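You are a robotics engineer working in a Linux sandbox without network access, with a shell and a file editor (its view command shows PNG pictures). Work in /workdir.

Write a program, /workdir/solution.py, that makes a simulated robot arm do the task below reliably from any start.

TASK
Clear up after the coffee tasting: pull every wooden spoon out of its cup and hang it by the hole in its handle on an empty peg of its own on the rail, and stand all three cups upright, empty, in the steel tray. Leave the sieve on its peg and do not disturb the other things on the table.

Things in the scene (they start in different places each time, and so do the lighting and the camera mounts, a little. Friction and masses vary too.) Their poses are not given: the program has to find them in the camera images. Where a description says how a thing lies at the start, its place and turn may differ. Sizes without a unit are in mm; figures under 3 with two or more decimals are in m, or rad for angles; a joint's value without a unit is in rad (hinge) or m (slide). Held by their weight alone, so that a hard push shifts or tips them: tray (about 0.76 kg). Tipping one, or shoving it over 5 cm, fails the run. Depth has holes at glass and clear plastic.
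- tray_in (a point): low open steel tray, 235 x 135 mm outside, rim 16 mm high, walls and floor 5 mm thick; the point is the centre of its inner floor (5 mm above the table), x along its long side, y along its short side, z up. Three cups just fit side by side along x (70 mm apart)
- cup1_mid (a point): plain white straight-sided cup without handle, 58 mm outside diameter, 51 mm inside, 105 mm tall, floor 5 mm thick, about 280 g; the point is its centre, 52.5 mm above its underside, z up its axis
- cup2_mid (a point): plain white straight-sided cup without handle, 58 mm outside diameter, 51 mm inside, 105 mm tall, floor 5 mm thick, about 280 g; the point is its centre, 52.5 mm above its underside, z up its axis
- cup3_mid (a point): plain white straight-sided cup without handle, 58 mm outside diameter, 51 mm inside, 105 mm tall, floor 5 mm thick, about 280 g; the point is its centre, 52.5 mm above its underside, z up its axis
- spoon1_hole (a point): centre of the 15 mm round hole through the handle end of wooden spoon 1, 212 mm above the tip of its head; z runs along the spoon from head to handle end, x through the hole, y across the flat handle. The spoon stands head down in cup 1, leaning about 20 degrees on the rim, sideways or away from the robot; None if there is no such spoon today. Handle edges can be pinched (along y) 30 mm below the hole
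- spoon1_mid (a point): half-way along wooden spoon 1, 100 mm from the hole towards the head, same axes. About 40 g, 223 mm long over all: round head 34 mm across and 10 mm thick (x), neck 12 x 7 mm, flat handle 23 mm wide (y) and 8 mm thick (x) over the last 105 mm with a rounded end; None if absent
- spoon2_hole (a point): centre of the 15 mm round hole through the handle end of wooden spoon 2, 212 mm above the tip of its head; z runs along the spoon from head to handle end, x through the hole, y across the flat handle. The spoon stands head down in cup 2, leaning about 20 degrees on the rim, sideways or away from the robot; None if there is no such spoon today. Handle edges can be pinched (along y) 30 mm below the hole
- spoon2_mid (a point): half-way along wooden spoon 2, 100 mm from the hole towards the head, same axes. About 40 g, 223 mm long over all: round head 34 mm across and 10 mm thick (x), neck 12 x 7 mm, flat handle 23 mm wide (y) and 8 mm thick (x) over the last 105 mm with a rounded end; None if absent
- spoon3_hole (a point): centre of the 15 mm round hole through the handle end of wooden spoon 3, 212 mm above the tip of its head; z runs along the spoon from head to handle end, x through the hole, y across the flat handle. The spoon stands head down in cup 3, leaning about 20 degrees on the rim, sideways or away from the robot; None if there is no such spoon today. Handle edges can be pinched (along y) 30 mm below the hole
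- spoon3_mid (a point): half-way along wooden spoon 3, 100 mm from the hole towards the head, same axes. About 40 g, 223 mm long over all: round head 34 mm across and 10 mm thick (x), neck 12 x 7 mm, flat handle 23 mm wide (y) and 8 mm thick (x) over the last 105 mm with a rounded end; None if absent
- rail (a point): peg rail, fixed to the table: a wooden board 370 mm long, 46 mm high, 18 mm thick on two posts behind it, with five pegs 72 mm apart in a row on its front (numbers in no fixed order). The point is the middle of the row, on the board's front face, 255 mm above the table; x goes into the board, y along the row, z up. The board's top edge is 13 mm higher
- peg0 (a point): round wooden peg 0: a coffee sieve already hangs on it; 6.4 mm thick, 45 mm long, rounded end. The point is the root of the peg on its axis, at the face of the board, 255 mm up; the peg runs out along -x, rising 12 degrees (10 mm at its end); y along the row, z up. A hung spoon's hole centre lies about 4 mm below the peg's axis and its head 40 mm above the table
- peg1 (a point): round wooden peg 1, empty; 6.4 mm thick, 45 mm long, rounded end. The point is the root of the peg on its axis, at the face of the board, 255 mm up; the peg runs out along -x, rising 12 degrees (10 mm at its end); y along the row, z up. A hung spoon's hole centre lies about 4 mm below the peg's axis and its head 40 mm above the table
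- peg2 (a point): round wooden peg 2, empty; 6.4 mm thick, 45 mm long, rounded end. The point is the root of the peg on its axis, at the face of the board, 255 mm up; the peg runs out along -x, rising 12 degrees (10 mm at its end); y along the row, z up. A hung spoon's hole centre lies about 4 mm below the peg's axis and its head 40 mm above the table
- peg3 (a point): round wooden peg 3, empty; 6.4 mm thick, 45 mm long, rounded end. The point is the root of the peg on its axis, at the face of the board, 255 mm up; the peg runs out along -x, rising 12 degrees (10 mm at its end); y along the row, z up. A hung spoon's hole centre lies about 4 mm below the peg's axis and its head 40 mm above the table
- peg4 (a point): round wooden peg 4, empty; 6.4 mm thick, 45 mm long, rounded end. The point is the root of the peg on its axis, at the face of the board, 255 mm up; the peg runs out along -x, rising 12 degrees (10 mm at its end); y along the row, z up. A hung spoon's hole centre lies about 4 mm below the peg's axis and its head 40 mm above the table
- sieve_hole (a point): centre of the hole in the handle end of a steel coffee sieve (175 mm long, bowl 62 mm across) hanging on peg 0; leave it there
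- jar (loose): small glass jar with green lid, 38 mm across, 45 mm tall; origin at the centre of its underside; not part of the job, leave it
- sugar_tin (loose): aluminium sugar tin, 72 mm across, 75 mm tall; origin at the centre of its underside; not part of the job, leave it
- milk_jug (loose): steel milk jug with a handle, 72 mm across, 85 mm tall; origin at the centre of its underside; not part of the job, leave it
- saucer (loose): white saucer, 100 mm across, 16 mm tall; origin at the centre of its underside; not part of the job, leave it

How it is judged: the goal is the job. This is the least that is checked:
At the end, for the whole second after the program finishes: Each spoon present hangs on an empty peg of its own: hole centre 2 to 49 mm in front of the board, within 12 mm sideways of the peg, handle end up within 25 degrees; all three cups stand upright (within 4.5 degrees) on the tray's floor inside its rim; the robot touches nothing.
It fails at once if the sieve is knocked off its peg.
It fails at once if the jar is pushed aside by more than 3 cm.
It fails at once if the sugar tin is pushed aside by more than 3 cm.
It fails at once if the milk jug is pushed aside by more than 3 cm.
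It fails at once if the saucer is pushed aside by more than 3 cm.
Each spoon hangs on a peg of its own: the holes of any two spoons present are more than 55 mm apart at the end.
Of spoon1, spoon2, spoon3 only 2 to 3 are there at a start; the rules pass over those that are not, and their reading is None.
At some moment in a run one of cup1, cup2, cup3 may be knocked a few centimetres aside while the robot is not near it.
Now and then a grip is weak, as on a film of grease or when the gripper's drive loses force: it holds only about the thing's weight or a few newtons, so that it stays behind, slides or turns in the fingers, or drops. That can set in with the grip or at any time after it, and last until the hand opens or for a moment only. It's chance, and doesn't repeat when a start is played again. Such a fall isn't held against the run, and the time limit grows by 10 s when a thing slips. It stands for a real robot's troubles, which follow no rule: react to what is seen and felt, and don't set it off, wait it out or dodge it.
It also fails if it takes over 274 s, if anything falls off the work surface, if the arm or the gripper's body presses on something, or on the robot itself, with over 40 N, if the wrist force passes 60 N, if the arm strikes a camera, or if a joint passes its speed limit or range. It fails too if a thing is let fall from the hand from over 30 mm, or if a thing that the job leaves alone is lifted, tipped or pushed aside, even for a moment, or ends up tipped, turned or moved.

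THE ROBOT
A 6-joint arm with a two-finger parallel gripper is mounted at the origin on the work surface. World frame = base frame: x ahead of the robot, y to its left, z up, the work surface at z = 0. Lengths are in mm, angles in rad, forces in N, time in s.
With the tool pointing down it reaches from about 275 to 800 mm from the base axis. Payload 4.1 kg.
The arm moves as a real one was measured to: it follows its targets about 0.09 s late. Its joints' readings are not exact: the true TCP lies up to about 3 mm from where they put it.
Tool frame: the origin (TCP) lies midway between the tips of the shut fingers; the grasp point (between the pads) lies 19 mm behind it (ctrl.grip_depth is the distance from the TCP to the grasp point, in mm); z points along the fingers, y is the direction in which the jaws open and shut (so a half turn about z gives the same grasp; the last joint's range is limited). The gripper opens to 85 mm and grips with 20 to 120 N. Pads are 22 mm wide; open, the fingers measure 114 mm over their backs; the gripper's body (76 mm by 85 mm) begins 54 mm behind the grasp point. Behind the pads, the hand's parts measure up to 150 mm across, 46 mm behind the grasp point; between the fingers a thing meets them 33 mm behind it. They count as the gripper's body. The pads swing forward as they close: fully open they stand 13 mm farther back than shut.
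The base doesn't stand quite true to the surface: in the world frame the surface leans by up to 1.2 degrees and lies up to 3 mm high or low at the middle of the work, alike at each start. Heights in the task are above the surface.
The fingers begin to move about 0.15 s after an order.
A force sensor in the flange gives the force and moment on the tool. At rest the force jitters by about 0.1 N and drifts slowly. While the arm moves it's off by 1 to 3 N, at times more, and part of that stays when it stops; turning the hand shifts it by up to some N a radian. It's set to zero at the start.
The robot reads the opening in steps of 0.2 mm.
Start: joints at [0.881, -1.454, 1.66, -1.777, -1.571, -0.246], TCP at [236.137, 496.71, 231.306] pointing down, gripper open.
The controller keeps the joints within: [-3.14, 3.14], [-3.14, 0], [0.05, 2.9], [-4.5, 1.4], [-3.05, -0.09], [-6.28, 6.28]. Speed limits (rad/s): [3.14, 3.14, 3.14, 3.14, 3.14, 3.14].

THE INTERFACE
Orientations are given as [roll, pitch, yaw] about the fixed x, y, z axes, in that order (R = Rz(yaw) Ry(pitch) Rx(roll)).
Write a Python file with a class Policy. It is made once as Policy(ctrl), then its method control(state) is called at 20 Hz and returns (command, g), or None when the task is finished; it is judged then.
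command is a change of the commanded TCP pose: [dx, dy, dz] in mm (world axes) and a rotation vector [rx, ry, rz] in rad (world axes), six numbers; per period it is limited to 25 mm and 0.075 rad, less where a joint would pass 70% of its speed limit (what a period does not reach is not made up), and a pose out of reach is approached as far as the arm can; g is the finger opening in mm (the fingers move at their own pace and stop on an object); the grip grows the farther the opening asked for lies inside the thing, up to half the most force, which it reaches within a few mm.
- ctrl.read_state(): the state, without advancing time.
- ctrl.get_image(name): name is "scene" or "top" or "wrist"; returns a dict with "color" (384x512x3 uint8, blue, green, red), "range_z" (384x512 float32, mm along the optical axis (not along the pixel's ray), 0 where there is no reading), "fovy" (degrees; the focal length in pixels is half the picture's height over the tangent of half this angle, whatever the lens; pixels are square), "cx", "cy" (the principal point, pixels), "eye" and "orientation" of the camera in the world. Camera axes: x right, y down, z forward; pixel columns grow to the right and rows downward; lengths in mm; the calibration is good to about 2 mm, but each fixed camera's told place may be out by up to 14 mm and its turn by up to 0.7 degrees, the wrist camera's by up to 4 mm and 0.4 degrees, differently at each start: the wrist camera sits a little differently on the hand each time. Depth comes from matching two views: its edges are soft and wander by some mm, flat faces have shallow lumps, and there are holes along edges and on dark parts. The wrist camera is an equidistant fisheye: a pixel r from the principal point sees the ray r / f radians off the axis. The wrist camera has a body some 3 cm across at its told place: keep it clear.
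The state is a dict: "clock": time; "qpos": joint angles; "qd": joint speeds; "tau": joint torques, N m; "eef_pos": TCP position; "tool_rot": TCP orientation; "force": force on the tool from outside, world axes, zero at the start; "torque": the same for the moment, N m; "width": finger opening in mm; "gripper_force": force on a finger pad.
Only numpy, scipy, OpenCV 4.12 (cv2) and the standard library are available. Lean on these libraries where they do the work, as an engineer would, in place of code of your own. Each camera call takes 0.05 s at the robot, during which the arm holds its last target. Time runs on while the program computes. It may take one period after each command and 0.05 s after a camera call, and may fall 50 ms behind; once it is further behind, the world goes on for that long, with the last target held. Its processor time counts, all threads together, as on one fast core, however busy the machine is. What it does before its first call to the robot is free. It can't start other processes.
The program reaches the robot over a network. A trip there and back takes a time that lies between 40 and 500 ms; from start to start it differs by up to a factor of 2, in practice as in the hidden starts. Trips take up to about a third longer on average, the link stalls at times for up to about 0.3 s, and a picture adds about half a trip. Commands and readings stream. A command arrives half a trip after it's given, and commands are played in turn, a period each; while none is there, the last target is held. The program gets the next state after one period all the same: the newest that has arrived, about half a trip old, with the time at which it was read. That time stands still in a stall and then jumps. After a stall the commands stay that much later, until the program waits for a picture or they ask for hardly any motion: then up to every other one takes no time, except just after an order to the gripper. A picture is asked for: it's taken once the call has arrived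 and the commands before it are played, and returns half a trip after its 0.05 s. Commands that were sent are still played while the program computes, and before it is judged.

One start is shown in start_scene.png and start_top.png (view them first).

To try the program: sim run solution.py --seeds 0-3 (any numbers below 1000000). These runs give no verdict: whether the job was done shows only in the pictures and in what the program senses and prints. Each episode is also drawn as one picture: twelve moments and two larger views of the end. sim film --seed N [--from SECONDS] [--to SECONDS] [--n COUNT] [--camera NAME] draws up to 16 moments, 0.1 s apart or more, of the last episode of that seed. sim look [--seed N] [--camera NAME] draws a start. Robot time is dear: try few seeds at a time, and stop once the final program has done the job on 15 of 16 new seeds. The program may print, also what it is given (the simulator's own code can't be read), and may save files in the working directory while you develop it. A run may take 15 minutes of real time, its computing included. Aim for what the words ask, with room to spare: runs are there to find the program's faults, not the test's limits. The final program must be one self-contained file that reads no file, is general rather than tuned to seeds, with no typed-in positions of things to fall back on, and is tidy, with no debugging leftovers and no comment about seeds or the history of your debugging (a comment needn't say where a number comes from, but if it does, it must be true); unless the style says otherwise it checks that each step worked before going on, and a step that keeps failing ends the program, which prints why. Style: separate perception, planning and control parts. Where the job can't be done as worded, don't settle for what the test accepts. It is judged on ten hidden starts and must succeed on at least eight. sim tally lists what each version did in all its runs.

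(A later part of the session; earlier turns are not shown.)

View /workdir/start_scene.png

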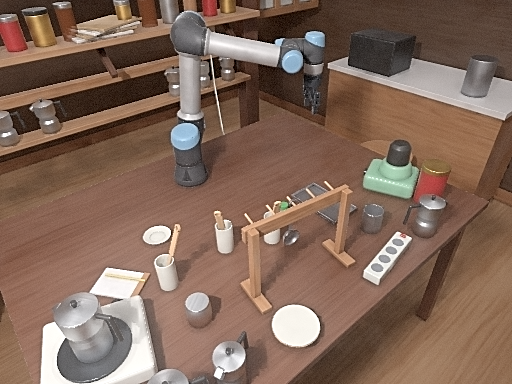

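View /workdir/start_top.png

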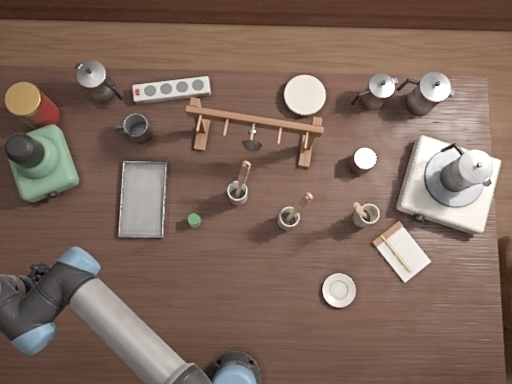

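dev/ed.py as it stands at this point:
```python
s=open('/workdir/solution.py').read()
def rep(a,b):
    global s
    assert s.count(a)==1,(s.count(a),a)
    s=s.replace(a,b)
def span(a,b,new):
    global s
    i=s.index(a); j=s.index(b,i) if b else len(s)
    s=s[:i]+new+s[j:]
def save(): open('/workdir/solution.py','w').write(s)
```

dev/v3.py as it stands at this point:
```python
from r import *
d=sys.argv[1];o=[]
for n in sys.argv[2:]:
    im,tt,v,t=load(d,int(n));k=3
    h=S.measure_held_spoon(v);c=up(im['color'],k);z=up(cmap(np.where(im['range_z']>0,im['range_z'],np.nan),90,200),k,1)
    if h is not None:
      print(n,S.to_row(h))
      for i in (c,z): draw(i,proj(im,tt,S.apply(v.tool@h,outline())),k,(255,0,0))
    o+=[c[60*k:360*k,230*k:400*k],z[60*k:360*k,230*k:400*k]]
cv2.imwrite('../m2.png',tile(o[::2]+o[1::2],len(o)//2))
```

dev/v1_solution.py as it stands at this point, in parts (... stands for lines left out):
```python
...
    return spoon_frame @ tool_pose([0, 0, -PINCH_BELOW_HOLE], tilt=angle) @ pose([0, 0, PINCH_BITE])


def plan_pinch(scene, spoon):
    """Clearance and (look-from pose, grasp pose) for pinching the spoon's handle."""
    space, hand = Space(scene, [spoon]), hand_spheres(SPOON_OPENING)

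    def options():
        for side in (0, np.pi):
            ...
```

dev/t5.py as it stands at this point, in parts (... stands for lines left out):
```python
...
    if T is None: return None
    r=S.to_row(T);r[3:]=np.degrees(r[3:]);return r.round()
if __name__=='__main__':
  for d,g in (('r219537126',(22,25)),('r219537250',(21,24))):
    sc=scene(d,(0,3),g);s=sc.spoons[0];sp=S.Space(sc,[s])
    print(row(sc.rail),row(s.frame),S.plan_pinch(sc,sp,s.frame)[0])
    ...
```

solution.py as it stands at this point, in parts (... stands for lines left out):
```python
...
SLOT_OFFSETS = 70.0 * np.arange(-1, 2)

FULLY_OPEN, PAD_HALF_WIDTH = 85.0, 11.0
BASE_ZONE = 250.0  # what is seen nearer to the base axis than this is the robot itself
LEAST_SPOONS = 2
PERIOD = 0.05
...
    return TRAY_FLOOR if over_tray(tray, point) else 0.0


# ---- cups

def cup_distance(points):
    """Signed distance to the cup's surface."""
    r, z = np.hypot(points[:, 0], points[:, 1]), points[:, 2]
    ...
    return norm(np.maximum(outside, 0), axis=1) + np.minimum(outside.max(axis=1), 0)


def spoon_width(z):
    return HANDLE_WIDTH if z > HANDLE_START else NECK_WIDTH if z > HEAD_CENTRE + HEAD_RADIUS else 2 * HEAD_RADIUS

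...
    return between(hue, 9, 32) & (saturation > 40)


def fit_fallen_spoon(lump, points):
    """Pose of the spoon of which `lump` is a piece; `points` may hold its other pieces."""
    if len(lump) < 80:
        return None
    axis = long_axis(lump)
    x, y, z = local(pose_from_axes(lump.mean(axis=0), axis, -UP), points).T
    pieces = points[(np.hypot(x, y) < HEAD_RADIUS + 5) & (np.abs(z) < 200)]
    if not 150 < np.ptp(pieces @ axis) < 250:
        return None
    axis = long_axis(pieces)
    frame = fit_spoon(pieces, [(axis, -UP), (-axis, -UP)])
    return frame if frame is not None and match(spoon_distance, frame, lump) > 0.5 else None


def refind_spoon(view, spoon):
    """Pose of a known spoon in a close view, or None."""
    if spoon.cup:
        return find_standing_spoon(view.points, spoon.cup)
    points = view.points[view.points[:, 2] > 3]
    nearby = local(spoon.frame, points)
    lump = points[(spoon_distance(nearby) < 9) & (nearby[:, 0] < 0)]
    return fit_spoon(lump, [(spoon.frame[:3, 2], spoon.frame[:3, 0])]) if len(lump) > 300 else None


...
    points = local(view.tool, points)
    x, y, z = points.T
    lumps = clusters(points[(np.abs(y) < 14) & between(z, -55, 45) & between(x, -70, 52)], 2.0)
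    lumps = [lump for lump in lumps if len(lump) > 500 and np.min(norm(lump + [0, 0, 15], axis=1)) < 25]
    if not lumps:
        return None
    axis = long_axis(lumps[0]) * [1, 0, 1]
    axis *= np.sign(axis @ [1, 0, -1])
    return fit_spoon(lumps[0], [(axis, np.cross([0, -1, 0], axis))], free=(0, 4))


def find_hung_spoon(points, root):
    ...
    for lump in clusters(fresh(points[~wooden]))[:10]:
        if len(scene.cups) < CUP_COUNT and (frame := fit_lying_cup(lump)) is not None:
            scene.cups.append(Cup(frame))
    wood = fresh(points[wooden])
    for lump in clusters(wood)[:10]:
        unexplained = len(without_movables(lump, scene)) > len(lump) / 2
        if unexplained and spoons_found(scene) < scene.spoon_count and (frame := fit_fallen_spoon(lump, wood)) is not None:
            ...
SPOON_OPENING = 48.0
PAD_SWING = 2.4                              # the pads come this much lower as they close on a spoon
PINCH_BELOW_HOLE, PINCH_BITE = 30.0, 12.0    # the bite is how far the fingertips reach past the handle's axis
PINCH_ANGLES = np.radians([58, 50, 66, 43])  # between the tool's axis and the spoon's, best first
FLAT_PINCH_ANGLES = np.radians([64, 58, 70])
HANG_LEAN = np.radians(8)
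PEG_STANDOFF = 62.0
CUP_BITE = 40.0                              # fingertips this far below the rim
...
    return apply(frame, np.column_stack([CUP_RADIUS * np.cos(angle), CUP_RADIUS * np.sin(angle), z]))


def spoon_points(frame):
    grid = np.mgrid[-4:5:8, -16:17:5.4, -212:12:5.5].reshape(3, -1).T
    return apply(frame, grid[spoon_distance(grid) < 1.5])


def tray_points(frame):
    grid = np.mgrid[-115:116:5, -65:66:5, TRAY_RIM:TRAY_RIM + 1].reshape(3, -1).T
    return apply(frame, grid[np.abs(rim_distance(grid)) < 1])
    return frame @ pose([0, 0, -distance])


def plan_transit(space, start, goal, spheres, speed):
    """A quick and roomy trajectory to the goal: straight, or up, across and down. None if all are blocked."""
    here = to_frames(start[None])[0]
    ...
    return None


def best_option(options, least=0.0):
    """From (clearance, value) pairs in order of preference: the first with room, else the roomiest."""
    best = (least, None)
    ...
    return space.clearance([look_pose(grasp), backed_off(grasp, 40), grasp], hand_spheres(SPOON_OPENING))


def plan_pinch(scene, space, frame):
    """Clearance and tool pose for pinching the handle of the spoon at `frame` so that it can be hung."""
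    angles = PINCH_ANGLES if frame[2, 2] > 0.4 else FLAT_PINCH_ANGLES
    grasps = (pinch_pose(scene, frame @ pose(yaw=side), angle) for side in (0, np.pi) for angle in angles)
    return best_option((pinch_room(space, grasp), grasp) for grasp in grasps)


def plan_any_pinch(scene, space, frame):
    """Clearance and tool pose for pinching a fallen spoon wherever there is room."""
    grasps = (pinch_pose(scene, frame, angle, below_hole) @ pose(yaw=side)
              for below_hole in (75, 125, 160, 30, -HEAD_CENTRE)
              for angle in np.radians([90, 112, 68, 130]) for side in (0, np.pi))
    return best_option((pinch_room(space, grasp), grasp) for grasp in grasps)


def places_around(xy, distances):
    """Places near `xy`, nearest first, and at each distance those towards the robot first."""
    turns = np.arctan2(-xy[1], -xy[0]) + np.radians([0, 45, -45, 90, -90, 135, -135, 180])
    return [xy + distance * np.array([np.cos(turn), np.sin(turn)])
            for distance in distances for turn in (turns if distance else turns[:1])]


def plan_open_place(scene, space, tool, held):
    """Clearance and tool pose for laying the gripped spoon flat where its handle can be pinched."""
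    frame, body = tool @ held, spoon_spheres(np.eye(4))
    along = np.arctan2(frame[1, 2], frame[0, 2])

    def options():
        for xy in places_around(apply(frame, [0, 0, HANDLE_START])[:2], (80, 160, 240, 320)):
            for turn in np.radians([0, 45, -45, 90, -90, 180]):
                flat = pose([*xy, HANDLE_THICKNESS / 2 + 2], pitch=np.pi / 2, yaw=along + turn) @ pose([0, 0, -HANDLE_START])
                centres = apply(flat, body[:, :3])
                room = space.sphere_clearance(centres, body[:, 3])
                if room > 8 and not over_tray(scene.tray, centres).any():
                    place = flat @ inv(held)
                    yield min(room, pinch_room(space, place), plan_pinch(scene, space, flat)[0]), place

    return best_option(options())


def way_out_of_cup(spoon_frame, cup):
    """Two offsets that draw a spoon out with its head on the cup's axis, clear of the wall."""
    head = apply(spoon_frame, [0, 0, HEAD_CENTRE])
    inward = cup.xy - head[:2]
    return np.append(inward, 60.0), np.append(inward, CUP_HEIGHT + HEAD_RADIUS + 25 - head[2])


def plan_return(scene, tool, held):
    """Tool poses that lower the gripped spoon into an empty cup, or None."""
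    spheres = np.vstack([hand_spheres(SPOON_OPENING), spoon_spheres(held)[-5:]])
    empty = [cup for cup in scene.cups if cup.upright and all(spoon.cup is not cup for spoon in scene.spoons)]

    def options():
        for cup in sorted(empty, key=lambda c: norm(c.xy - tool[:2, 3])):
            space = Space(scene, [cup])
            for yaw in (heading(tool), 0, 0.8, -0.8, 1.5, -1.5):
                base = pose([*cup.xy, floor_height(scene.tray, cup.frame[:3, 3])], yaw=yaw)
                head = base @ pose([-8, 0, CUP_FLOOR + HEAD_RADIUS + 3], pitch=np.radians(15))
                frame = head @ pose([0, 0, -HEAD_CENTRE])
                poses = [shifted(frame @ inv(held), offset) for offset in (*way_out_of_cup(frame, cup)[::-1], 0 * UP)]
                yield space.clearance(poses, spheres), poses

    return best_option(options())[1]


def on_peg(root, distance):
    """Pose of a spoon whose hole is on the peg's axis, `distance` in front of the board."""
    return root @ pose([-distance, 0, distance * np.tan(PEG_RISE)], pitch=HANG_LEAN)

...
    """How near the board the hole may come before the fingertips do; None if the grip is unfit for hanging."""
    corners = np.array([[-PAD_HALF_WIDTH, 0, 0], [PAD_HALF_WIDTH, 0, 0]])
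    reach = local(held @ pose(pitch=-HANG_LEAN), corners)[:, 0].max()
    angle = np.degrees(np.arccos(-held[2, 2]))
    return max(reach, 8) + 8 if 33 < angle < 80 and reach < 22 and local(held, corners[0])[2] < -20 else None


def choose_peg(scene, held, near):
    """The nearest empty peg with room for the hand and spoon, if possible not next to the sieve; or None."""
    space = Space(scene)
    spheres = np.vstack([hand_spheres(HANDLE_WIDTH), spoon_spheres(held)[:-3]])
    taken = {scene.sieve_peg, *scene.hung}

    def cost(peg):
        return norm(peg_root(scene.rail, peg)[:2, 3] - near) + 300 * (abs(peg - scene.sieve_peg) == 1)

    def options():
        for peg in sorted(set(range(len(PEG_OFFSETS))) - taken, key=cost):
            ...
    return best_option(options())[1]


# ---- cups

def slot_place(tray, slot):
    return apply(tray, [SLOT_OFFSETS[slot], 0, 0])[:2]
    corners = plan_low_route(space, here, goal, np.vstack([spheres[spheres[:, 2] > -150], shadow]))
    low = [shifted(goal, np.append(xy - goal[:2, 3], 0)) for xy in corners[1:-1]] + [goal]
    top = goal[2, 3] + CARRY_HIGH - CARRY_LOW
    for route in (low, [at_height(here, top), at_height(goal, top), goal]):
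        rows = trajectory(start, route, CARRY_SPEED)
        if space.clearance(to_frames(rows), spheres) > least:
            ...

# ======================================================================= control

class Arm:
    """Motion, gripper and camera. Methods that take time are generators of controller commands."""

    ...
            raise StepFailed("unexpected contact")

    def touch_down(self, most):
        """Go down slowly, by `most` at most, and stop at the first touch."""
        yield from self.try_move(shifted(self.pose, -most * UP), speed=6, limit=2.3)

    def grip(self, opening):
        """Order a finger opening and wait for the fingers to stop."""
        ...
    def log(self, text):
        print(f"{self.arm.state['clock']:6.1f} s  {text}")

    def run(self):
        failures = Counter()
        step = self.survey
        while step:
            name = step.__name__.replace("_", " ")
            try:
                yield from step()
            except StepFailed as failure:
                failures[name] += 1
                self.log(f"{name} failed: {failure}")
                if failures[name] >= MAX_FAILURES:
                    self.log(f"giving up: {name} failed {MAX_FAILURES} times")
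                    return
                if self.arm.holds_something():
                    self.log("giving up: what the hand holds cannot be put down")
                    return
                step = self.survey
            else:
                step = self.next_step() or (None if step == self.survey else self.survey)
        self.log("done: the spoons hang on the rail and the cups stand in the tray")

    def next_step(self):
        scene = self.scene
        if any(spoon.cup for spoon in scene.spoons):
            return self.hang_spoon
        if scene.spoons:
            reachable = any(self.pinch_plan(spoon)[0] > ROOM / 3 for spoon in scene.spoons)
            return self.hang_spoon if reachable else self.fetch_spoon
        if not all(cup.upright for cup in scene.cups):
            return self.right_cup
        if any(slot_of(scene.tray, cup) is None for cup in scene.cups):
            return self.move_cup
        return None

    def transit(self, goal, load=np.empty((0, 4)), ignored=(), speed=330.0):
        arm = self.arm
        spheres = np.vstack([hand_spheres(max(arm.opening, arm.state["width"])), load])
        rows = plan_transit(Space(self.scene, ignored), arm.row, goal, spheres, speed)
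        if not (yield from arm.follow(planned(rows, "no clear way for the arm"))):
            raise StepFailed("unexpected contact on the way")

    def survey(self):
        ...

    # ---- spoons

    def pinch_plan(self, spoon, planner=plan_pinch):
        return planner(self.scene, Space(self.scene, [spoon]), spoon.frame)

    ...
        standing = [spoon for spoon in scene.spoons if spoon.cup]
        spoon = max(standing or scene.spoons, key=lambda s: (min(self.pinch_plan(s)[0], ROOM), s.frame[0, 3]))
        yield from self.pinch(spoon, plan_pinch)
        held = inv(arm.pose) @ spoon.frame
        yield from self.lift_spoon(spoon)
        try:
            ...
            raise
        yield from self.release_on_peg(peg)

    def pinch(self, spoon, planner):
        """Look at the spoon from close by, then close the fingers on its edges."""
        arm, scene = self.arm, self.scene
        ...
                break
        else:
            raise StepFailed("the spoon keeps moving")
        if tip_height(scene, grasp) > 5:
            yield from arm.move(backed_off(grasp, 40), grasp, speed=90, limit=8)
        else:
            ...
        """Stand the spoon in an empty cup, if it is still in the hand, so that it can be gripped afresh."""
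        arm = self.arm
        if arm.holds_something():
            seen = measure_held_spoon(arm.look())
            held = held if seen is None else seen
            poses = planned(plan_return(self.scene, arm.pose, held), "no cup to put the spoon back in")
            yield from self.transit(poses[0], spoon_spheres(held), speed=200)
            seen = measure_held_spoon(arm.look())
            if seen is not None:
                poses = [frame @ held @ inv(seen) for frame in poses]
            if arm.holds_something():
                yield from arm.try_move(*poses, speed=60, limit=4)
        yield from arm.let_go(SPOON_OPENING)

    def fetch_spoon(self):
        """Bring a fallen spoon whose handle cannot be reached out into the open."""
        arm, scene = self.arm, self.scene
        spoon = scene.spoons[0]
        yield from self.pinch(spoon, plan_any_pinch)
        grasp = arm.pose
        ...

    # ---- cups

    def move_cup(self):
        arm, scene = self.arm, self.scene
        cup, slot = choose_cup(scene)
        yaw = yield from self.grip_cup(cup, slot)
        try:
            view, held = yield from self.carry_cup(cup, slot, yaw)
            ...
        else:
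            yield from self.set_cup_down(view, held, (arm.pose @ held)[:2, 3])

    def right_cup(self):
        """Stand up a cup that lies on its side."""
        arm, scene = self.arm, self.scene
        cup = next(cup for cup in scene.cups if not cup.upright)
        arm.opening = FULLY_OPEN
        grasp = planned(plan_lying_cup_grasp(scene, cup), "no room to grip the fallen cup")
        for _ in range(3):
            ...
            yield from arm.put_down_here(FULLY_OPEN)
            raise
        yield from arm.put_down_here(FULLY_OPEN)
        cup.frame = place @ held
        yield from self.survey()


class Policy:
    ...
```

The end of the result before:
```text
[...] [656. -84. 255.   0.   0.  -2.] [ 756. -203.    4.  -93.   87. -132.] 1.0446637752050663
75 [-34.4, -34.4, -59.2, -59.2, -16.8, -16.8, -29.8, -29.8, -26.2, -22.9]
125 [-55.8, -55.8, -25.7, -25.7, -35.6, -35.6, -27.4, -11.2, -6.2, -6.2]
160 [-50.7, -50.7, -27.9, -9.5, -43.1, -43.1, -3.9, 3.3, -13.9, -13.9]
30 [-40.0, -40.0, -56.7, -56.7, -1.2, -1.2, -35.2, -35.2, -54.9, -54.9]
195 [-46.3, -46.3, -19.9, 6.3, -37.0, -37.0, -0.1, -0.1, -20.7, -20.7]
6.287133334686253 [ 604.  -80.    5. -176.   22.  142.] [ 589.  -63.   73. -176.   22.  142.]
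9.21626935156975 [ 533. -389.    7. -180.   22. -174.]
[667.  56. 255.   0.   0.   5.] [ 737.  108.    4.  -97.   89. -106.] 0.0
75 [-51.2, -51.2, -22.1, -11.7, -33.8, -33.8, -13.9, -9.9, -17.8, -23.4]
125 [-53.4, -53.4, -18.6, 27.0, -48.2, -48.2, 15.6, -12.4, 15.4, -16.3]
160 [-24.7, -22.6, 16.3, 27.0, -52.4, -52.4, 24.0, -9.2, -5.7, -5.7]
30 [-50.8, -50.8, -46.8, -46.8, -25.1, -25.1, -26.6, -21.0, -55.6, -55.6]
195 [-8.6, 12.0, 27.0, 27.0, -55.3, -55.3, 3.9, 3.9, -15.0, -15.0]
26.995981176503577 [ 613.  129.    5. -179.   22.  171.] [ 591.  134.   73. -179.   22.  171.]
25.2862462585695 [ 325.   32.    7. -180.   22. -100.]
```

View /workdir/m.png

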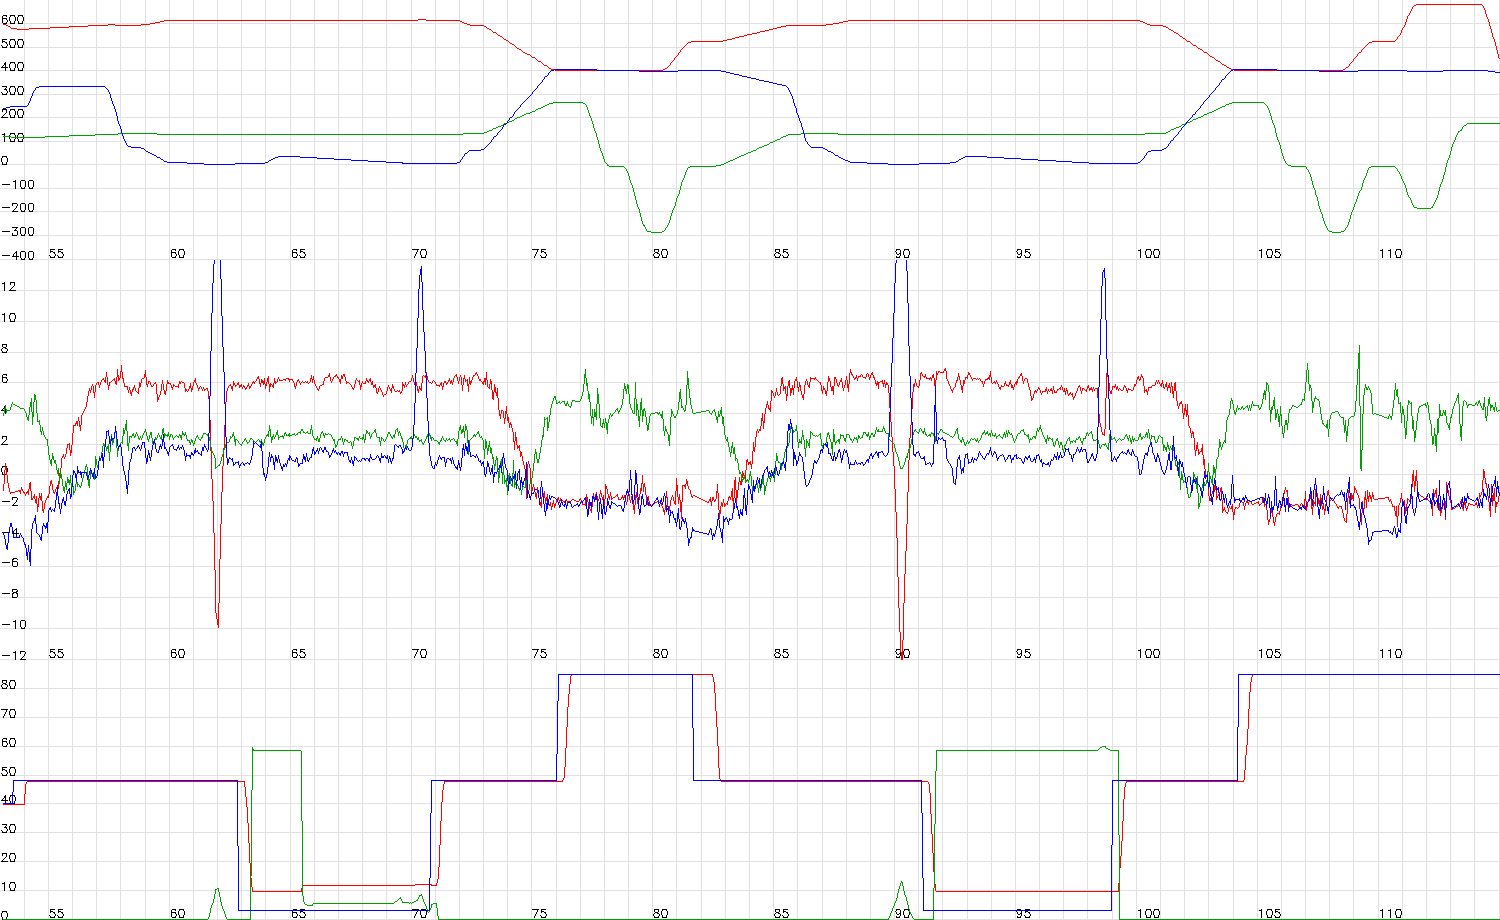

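```bash
cd /workdir/dev; python3 - <<'E'
from ed import *
# ---- perception
span('def fit_fallen_spoon','def refind_spoon','''def fit_fallen_spoon(lump, points):
    """Pose of the spoon of which `lump` is a piece, or None; `points` may hold its other pieces."""
    if len(lump) < 80:
        return None
    x, y, z = local(pose_from_axes(lump.mean(axis=0), long_axis(lump), -UP), points).T
    pieces = points[(np.hypot(x, y) < HEAD_RADIUS + 5) & (np.abs(z) < 200)]
    if len(pieces) < 80:
        return None
    face, tree, fits = spoon_points(np.eye(4)), cKDTree(pieces), []
    face = face[face[:, 0] < 0]
    for axis in np.outer([1, -1], long_axis(pieces)):
        middle = pose_from_axes(np.median(pieces, axis=0), axis, -UP)
        tip, end = np.percentile(local(middle, pieces)[:, 2], [0.3, 99.7])
        for hole in (end - HANDLE_END, tip + HEAD_RADIUS - HEAD_CENTRE):  # either end may be hidden
            frame = fit_shape(spoon_distance, middle @ pose([HANDLE_THICKNESS / 2, 0, hole]), pieces)
            covered = np.mean(tree.query(apply(frame, face))[0] < 4)
            fits.append((match(spoon_distance, frame, pieces), covered, frame))
    on_shape, covered, frame = max(fits, key=lambda fit: fit[0] * fit[1])
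    return frame if on_shape > 0.6 and covered > 0.6 and match(spoon_distance, frame, lump) > 0.55 else None


''')
span('def spoon_points','def tray_points','')
rep('''def spoon_width(z):''','''def spoon_points(frame):
    grid = np.mgrid[-4:5:8, -15:16:5, -210:12:5].reshape(3, -1).T
    return apply(frame, grid[spoon_distance(grid) < 0.5])


def spoon_width(z):''')
rep('''    wood = fresh(points[wooden])
''','''    x, y, z = local(scene.rail, points).T
    in_rail = between(x, -6, 55) & (np.abs(y) < BOARD_LENGTH / 2 + 10) & (z > 30 - PEG_HEIGHT)
    wood = fresh(points[wooden & ~in_rail])
''')
rep('''    lumps = [lump for lump in lumps if len(lump) > 500 and np.min(norm(lump + [0, 0, 15], axis=1)) < 25]
    if not lumps:
        return None
    axis = long_axis(lumps[0]) * [1, 0, 1]
    axis *= np.sign(axis @ [1, 0, -1])
    return fit_spoon(lumps[0], [(axis, np.cross([0, -1, 0], axis))], free=(0, 4))
''','''    lumps = [lump for lump in lumps if len(lump) > 300 and np.min(norm(lump + [0, 0, 15], axis=1)) < 45]
    if not lumps:
        return None
    axis = long_axis(lumps[0] * [1, 0, 1])
    axis *= np.sign(axis @ [1, 0, -1])
    if np.ptp(np.percentile(lumps[0] @ axis, [2, 98])) > 25:
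        frame = fit_spoon(lumps[0], [(axis, np.cross([0, -1, 0], axis))], free=(0, 4))
        if frame is not None:
            return frame
    # A spoon that has swung in the fingers is seen end-on: only the top of its handle shows.
    axis = np.array([np.sin(END_ON_ANGLE), 0, -np.cos(END_ON_ANGLE)])
    points = np.vstack(lumps)
    top = points[points @ axis > np.percentile(points @ axis, 99) - 2]
    if len(top) < 150 or np.ptp(top[:, 1]) < 8:
        return None
    hole = np.mean(np.percentile(top, [5, 95], axis=0), axis=0) * [1, 0, 1] - axis * (HANDLE_END - 1)
    return pose_from_axes(hole, axis, np.cross([0, -1, 0], axis))
''')
rep('''BASE_ZONE =''','''END_ON_ANGLE = np.radians(38)  # a gripped spoon at about this angle to the tool points at the wrist camera
BASE_ZONE =''')
# ---- planning
rep("np.radians([58, 50, 66, 43])  #","np.radians([59, 66, 52])      #")
span('def plan_transit','def best_option','''def places_around(xy, distances):
    """Places near `xy`, nearest first, and at each distance those towards the robot first."""
    turns = np.arctan2(-xy[1], -xy[0]) + np.radians([0, 30, -30, 60, -60, 90, -90, 135, -135, 180])
    return [xy + distance * np.array([np.cos(turn), np.sin(turn)])
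            for distance in distances for turn in (turns if distance else turns[:1])]


def best_route(space, start, routes, spheres, speed, least):
    """The quickest and roomiest route that keeps a clearance of `least`, and its trajectory; or two Nones."""
    options = [(np.inf, None, None)]
    for route in routes:
        rows = trajectory(start, route, speed)
        room = space.clearances(to_frames(rows), spheres)
        if room.min() > least:
            options.append((np.sum(1 + 25 * np.maximum(1 - room / 45, 0) ** 2), route, rows))
    return min(options, key=lambda option: option[0])[1:]


def way_into_open(space, frame, spheres, least):
    """A pose, reached in a straight line from `frame`, from which the hand can rise freely; or None."""
    xy = frame[:2, 3]
    exits = [backed_off(frame, distance) for distance in (0, 80, 160)]
    exits += [shifted(frame, np.append(place - xy, 0)) for place in places_around(xy, (60, 130, 200))]
    routes = [[via, at_height(via, 330)] for via in exits]
    route = best_route(space, to_row(frame), routes, spheres, 200, least)[0]
    return route and route[0]


def plan_transit(space, start, goal, spheres, speed):
    """A trajectory to the goal: straight; or up, across and down; or that with a way out from under
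    things at either end. None if all are blocked."""
    here = to_frames(start[None])[0]
    least = max(min(6, space.clearance([here, goal], spheres) - 4), -30)
    heights = (190, 260, 330, 390, 450, 510)
    routes = [[goal]] + [[at_height(here, z), at_height(goal, z), goal] for z in heights]
    rows = best_route(space, start, routes, spheres, speed, least)[1]
    if rows is None:
        first, last = (way_into_open(space, frame, spheres, least) for frame in (here, goal))
        if first is not None and last is not None:
            routes = [[first, at_height(first, z), at_height(last, z), last, goal] for z in (0, 120, *heights)]
            rows = best_route(space, start, routes, spheres, min(speed, 200), least)[1]
    return rows


''')
span('def plan_any_pinch','def way_out_of_cup','''def plan_any_pinch(scene, space, frame):
    """Clearance and tool pose for pinching a fallen spoon wherever there is room; its round head
    can be pinched at an angle too."""
    spots = [pose([0, 0, z]) for z in (-120, -75, -150, -PINCH_BELOW_HOLE)]
    spots += [pose([0, 0, HEAD_CENTRE], roll=turn) for turn in np.radians([0, 20, -20, 40, -40])]
    grasps = (pinch_pose(scene, frame @ spot, angle, 0) @ pose(yaw=side)
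              for spot in spots for angle in np.radians([90, 105, 120, 70, 135]) for side in (0, np.pi))
    return best_option((pinch_room(space, grasp), grasp) for grasp in grasps)


def plan_open_place(scene, space, tool, held):
    """Tool pose that lays the gripped spoon flat where its handle can be pinched, or None."""
    frame, body = tool @ held, spoon_spheres(np.eye(4))
    spheres = np.vstack([hand_spheres(HANDLE_WIDTH), spoon_spheres(held)])
    along, middle = np.arctan2(frame[1, 2], frame[0, 2]), pose([0, 0, HANDLE_START])
    candidates = []
    for xy in places_around((frame @ middle)[:2, 3], (70, 140, 210, 280, 350)):
        for turn in np.radians([0, 40, -40, 80, -80, 120, -120, 180]):
            flat = pose([*xy, HANDLE_THICKNESS / 2 + 1], pitch=np.pi / 2, yaw=along + turn) @ inv(middle)
            centres, place = apply(flat, body[:, :3]), flat @ inv(held)
            if space.sphere_clearance(centres, body[:, 3]) < ROOM or over_tray(scene.tray, centres).any() \\
                    or not np.all(between(norm(centres[:, :2], axis=1), BASE_ZONE + 40, 750)):
                continue
            room = min(pinch_room(space, pinch_pose(scene, flat, FLAT_PINCH_ANGLES[0])), pinch_room(space, place))
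            if room > ROOM / 2:
                candidates.append((norm(place[:2, 3] - tool[:2, 3]) + 60 * abs(turn) - 12 * min(room, 25), place))
    for _, place in sorted(candidates, key=lambda candidate: candidate[0])[:4]:
        start, goal = to_row(shifted(tool, FETCH_LIFT * UP)), shifted(place, FETCH_LIFT * UP)
        if plan_transit(space, start, goal, spheres, FETCH_SPEED) is not None:
            return place
    return None


def plan_fetch(scene, spoon):
    """Tool poses for gripping a fallen spoon and for laying it in the open, or None."""
    space = Space(scene, [spoon])
    room, grasp = plan_any_pinch(scene, space, spoon.frame)
    place = plan_open_place(scene, space, grasp, inv(grasp) @ spoon.frame) if room > 3 else None
    return None if place is None else (grasp, place)


''')
rep('''HANG_LEAN =''','''FETCH_LIFT, FETCH_SPEED = 28.0, 150.0
HANG_LEAN =''')
rep('''def plan_pinch(scene, space, frame):
    """Clearance and tool pose for pinching the handle of the spoon at `frame` so that it can be hung."""
''','''def plan_pinch(scene, spoon):
    """Clearance and tool pose for pinching the spoon's handle so that it can be hung."""
    space, frame = Space(scene, [spoon]), spoon.frame
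''')
span('def plan_return','def on_peg','''def plan_return(scene, tool, held):
    """Tool poses that lower the gripped spoon straight into an empty cup and lean it over; or None."""
    spheres = np.vstack([hand_spheres(SPOON_OPENING), spoon_spheres(held)[-5:]])
    empty = [cup for cup in scene.cups if cup.upright and all(spoon.cup is not cup for spoon in scene.spoons)]
    from_head = pose([0, 0, -HEAD_CENTRE]) @ inv(held)

    def options():
        for cup in sorted(empty, key=lambda c: norm(c.xy - tool[:2, 3])):
            space = Space(scene, [cup])
            for yaw in (heading(tool), 0, 0.8, -0.8, 1.5, -1.5):
                tip = pose([*cup.xy, floor_height(scene.tray, cup.frame[:3, 3]) + HEAD_RADIUS], yaw=yaw)
                heads = [pose([0, 0, CUP_HEIGHT + 20]), pose([0, 0, CUP_FLOOR + 20]),
                         pose([-8, 0, CUP_FLOOR + 3], pitch=np.radians(14))]
                poses = [tip @ head @ from_head for head in heads]
                yield space.clearance(poses, spheres), poses

    return best_option(options())[1]


''')
rep('''    angle = np.degrees(np.arccos(-held[2, 2]))
    return max(reach, 8) + 8 if 33 < angle < 80 and reach < 22 and local(held, corners[0])[2] < -20 else None''','''    angle = np.degrees(np.arccos(-held[2, 2]))
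    return max(reach, 8) + 8 if 33 < angle < 80 and reach < 22 else None''')
rep('''        return norm(peg_root(scene.rail, peg)[:2, 3] - near) + 300 * (abs(peg - scene.sieve_peg) == 1)
''','''        place = peg_root(scene.rail, peg)[:2, 3]
        over_fallen = sum(max(200 - norm(place - head), 0) for head in fallen)
        return norm(place - near) + 300 * (abs(peg - scene.sieve_peg) == 1) + 8 * over_fallen
''')
rep('''    taken = {scene.sieve_peg, *scene.hung}
''','''    taken = {scene.sieve_peg, *scene.hung}
    fallen = [apply(spoon.frame, [0, 0, HEAD_CENTRE])[:2] for spoon in scene.spoons if not spoon.cup]
''')
rep('''"""The nearest empty peg with room for the hand and spoon, if possible not next to the sieve; or None."""''','''"""The nearest empty peg with room, if possible not next to the sieve nor over a fallen spoon; or None."""''')
rep('''    for route in (low, [at_height(here, top), at_height(goal, top), goal]):''','''    away = low[0][:3, 3] - here[:3, 3]
    turning_later = [shifted(here, away * min(0.7, 50 / (norm(away) + 1e-6)))] + low
    for route in (low, turning_later, [at_height(here, top), at_height(goal, top), goal]):''')
# ---- control
rep('''        """Go down slowly, by `most` at most, and stop at the first touch."""
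        yield from self.try_move(shifted(self.pose, -most * UP), speed=6, limit=2.3)
''','''        """Go down, by `most` at most, until something is touched. The target never leads the arm's last
        known place by much, so a late reading cannot make it press hard."""
        touched, lowest = self.force_guard(2.3), self.row[2] - most
        sag = self.row[2] - self.measured()[2, 3]
        deadline = self.state["clock"] + 2 + most / 2
        while self.row[2] > lowest and self.state["clock"] < deadline and not touched():
            lead = self.measured()[2, 3] + sag - self.row[2]
            yield from self.step_to(self.row - np.array([0, 0, np.clip(TOUCH_LEAD - lead, 0, 0.3), 0, 0, 0]))
        yield from self.step_to(self.row + np.array([0, 0, 0.6 * TOUCH_LEAD, 0, 0, 0]))
        yield from self.settle()
''')
rep('''class Arm:''','''TOUCH_LEAD = 0.9


class Arm:''')
# ---- job
span('    def next_step','    def transit','''    def next_step(self):
        """Fallen spoons come first, before hung ones crowd the rail; those out of reach wait for more room."""
        scene = self.scene
        fallen = [spoon for spoon in scene.spoons if not spoon.cup]
        for spoon in fallen:
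            if plan_pinch(scene, spoon)[0] > ROOM / 2:
                return self.hang_spoon, spoon
            if plan := plan_fetch(scene, spoon):
                return self.fetch_spoon, spoon, *plan
        if standing := [spoon for spoon in scene.spoons if spoon.cup]:
            return self.hang_spoon, max(standing, key=lambda s: (min(plan_pinch(scene, s)[0], ROOM), s.frame[0, 3]))
        for cup in scene.cups:
            if not cup.upright:
                return self.right_cup, cup
        if any(slot_of(scene.tray, cup) is None for cup in scene.cups):
            return self.move_cup, *choose_cup(scene)
        return (self.hang_spoon, fallen[0]) if fallen else None

''')
span('    def run(self):','    def next_step','''    def run(self):
        failures, survey = Counter(), (self.survey,)
        step = survey
        while step:
            action, *arguments = step
            name = action.__name__.replace("_", " ")
            try:
                yield from action(*arguments)
            except StepFailed as failure:
                failures[name] += 1
                self.log(f"{name} failed: {failure}")
                if failures[name] >= MAX_FAILURES:
                    self.log(f"giving up: {name} failed {MAX_FAILURES} times")
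                    return
                if self.arm.holds_something():
                    self.log("giving up: what the hand holds cannot be put down")
                    return
                step = survey
            else:
                step = self.next_step() or (None if step is survey else survey)
        self.log("done: the spoons hang on the rail and the cups stand in the tray")

''')
span('    def pinch_plan','        held = inv(arm.pose) @ spoon.frame','''    def hang_spoon(self, spoon):
        arm, scene = self.arm, self.scene
        yield from self.pinch(spoon, (yield from self.sight_spoon(spoon)))
''')
span('    def pinch(self','        if tip_height(scene, grasp) > 5','''    def sight_spoon(self, spoon):
        """Look at the spoon from close by; returns the tool pose for pinching its handle."""
        arm, scene = self.arm, self.scene
        arm.opening = SPOON_OPENING
        grasp = planned(plan_pinch(scene, spoon)[1], "no room to pinch the spoon")
        for _ in range(3):
            yield from self.transit(look_pose(grasp))
            if not track_spoon(scene, arm.look(), spoon):
                raise StepFailed("the spoon is no longer where it was")
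            grasp = planned(plan_pinch(scene, spoon)[1], "no room to pinch the spoon")
            if np.all(np.less(gap(look_pose(grasp), arm.pose), (20, 0.3))):
                return grasp
        raise StepFailed("the spoon keeps moving")

    def pinch(self, spoon, grasp):
        """Close the fingers on the spoon's edges; if it lies flat, feel for the surface first."""
        arm, scene = self.arm, self.scene
''')
span('    def fetch_spoon','    # ---- cups\n\n    def move_cup','''    def fetch_spoon(self, spoon, grasp, place):
        """Bring a fallen spoon whose handle cannot be reached out into the open."""
        arm = self.arm
        arm.opening = SPOON_OPENING
        held = inv(grasp) @ spoon.frame
        yield from self.transit(look_pose(grasp), speed=250)
        track_cups(self.scene, arm.look())
        yield from self.pinch(spoon, grasp)
        try:
            yield from arm.move(shifted(grasp, FETCH_LIFT * UP), speed=60, limit=20)
            if not (arm.holds_something() and arm.grip_is_firm()):
                raise StepFailed("the grip on the spoon is weak")
            yield from self.transit(shifted(place, FETCH_LIFT * UP), spoon_spheres(held), [spoon], FETCH_SPEED)
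            if not arm.holds_something():
                raise StepFailed("the spoon slipped out of the fingers")
            yield from arm.try_move(shifted(place, 6 * UP), speed=30, limit=4)
        except StepFailed:
            yield from arm.put_down_here(SPOON_OPENING)
            raise
        yield from arm.put_down_here(SPOON_OPENING)
        spoon.frame = shifted(place @ held, -UP)
        self.log("fallen spoon laid in the open")

''')
rep('''    def move_cup(self):
        arm, scene = self.arm, self.scene
        cup, slot = choose_cup(scene)
''','''    def move_cup(self, cup, slot):
        arm, scene = self.arm, self.scene
''')
rep('''    def right_cup(self):''','''    def right_cup(self, cup):''')
rep('''        cup = next(cup for cup in scene.cups if not cup.upright)
''','')
rep('''        cup.frame = place @ held
        yield from self.survey()
''','''        cup.frame = pose([*(place @ held)[:2, 3], 0])
        self.log("fallen cup stood up")
''')
rep('''            seen = measure_held_spoon(arm.look())
            if seen is not None:
                poses = [frame @ held @ inv(seen) for frame in poses]
            if arm.holds_something():
                yield from arm.try_move(*poses, speed=60, limit=4)
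''','''            seen = measure_held_spoon(arm.look())
            if seen is not None:
                poses = [frame @ held @ inv(seen) for frame in poses]
            across = (poses[0] @ held)[:3, 0] * [1, 1, 0]
            for offset in (0, -20, 20):  # the head may meet the rim if the spoon's angle is misjudged
                route = [shifted(frame, offset * across) for frame in poses]
                if not arm.holds_something() or (yield from arm.try_move(*route, speed=50, limit=4)):
                    break
                if arm.pose[2, 3] < route[1][2, 3] + 40:
                    break
                yield from arm.move(route[0], speed=60)
''')
save()
E
cat > t5b.py <<'E'
from t5 import *
import time
for d,g in (('r219537126',(9,12)),('r219537126',(22,25)),('r219537250',(7,10)),('r219537250',(21,24)),('r219537186',(8,11)),('r219537186',(8,15)),('r219537186',(16,23)),('r219537186',(37,44))):
    t=time.process_time()
    sc=scene(d,(0,3),g);print(d,g,len(sc.cups),[(row(s.frame),bool(s.cup)) for s in sc.spoons],list(sc.hung))
    for s in sc.spoons:
        if s.cup: continue
        t=time.process_time()
        sp=S.Space(sc,[s]);c,gr=S.plan_any_pinch(sc,sp,s.frame);print('  ',S.plan_pinch(sc,s)[0],c,row(gr))
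        p=S.plan_fetch(sc,s);print('  ',p and row(p[1]),time.process_time()-t)
        if p:
            r=S.plan_transit(S.Space(sc),S.to_row(S.SURVEY_POSES[3]),S.look_pose(p[0]),S.hand_spheres(48),250);print('   in',None if r is None else len(r))
            h=np.linalg.inv(p[0])@s.frame
            r=S.plan_transit(sp,S.to_row(S.shifted(p[0],28*S.UP)),S.shifted(p[1],28*S.UP),np.vstack([S.hand_spheres(23),S.spoon_spheres(h)]),150);print('   out',len(r),r[:,2].max())
for n in (5,6,7,13): print(row(S.measure_held_spoon(load('r219537397',n)[2])))
for n in (6,7,8): print(row(S.measure_held_spoon(load('r219537126',n)[2])))
E
python3 t5b.py; python3 v3.py r219537397 5 7 13
```

View /workdir/m2.png

```text
r219537126 (9, 12) 3 [(array([ 489., -124.,  204.,   -2.,   22.,   64.]), True), (array([ 439., -235.,  204.,    2.,   22.,   54.]), True), (array([ 754., -204.,    4.,  102.,   89.,   63.]), False)] []
   0.0 21.4208116071092 [ 634. -107.    9. -179.  -45.  -40.]
   None 1.8854094389999991
r219537126 (22, 25) 3 [(array([ 753., -205.,    4.,  -93.,   87., -133.]), False)] [2, 3]
   3.987073342341148 25.269930684571577 [ 603.  -79.    6. -177.   29.  161.]
   [ 390.   17.    7. -180.   30.   80.] 1.4634852489999997
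   in 86
   out 103 190.0
r219537250 (7, 10) 3 [(array([ 453., -123.,  204.,    1.,   21.,   83.]), True), (array([ 454., -189.,  204.,   -5.,   22.,   33.]), True), (array([ 739.,  109.,    4.,  -98.,   90., -107.]), False)] []
   0.0 18.142725536541334 [ 619.  129.    6. -179.   30.  171.]
   [ 302.   85.    7. -180.   30.   91.] 0.573103648
   in 89
   out 94 190.0
r219537250 (21, 24) 3 [(array([ 738.,  107.,    4.,  -97.,   89., -107.]), False)] [2, 3]
   0.0 17.8895370002681 [ 618.  128.    6. -179.   30.  170.]
   [ 539.   59.    7. -180.   30.   90.] 0.5111099940000017
   in 89
   out 35 35.327702652690874
r219537186 (8, 11) 3 [(array([ 419., -376.,  203.,    3.,   23.,  -96.]), True), (array([ 781., -159.,    4.,  -92.,   88., -115.]), False)] []
   0.0 20.761019742471447 [ 669. -112.    6. -177.   30.  159.]
   [356. -35.   7. 180.  30.  77.] 1.0915775329999988
   in 90
   out 103 190.0
r219537186 (8, 15) 4 [(array([ 420., -374.,  203.,    1.,   21.,  -89.]), True), (array([ 782., -160.,    4.,  -94.,   88., -117.]), False)] []
   0.0 20.05236650744693 [ 670. -113.    6. -178.   30.  158.]
   None 1.060746028000004
r219537186 (16, 23) 3 [(array([ 420., -375.,  203.,    1.,   22.,  -90.]), True), (array([ 782., -161.,    4.,  -97.,   89., -120.]), False)] []
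   0.0 19.21382291400974 [ 671. -114.    6. -179.   30.  158.]
   None 1.0417002390000007
r219537186 (37, 44) 3 [(array([ 782., -163.,    4., -161.,   90.,  176.]), False)] [1]
   0.0 15.267174006720346 [ 641. -101.    9.  180.  -45.  -24.]
   None 0.9914761379999959
[ 17.  -0. -34. 180. -38.   0.]
[ 17.  -0. -34. 180. -38.   0.]
[ 17.  -0. -34. 180. -38.   0.]
[ 26.  -1. -28. 179. -58.  -0.]
[ 42.   0.  -7. 180.  29.  -0.]
[ 42.   0.  -8. 180.  30.   0.]
None
5 [ 17.05  -0.   -33.76   3.14  -0.66   0.  ]
7 [ 16.97  -0.   -33.71   3.14  -0.66   0.  ]
13 [ 25.58  -0.9  -28.2    3.13  -1.01  -0.  ]
```

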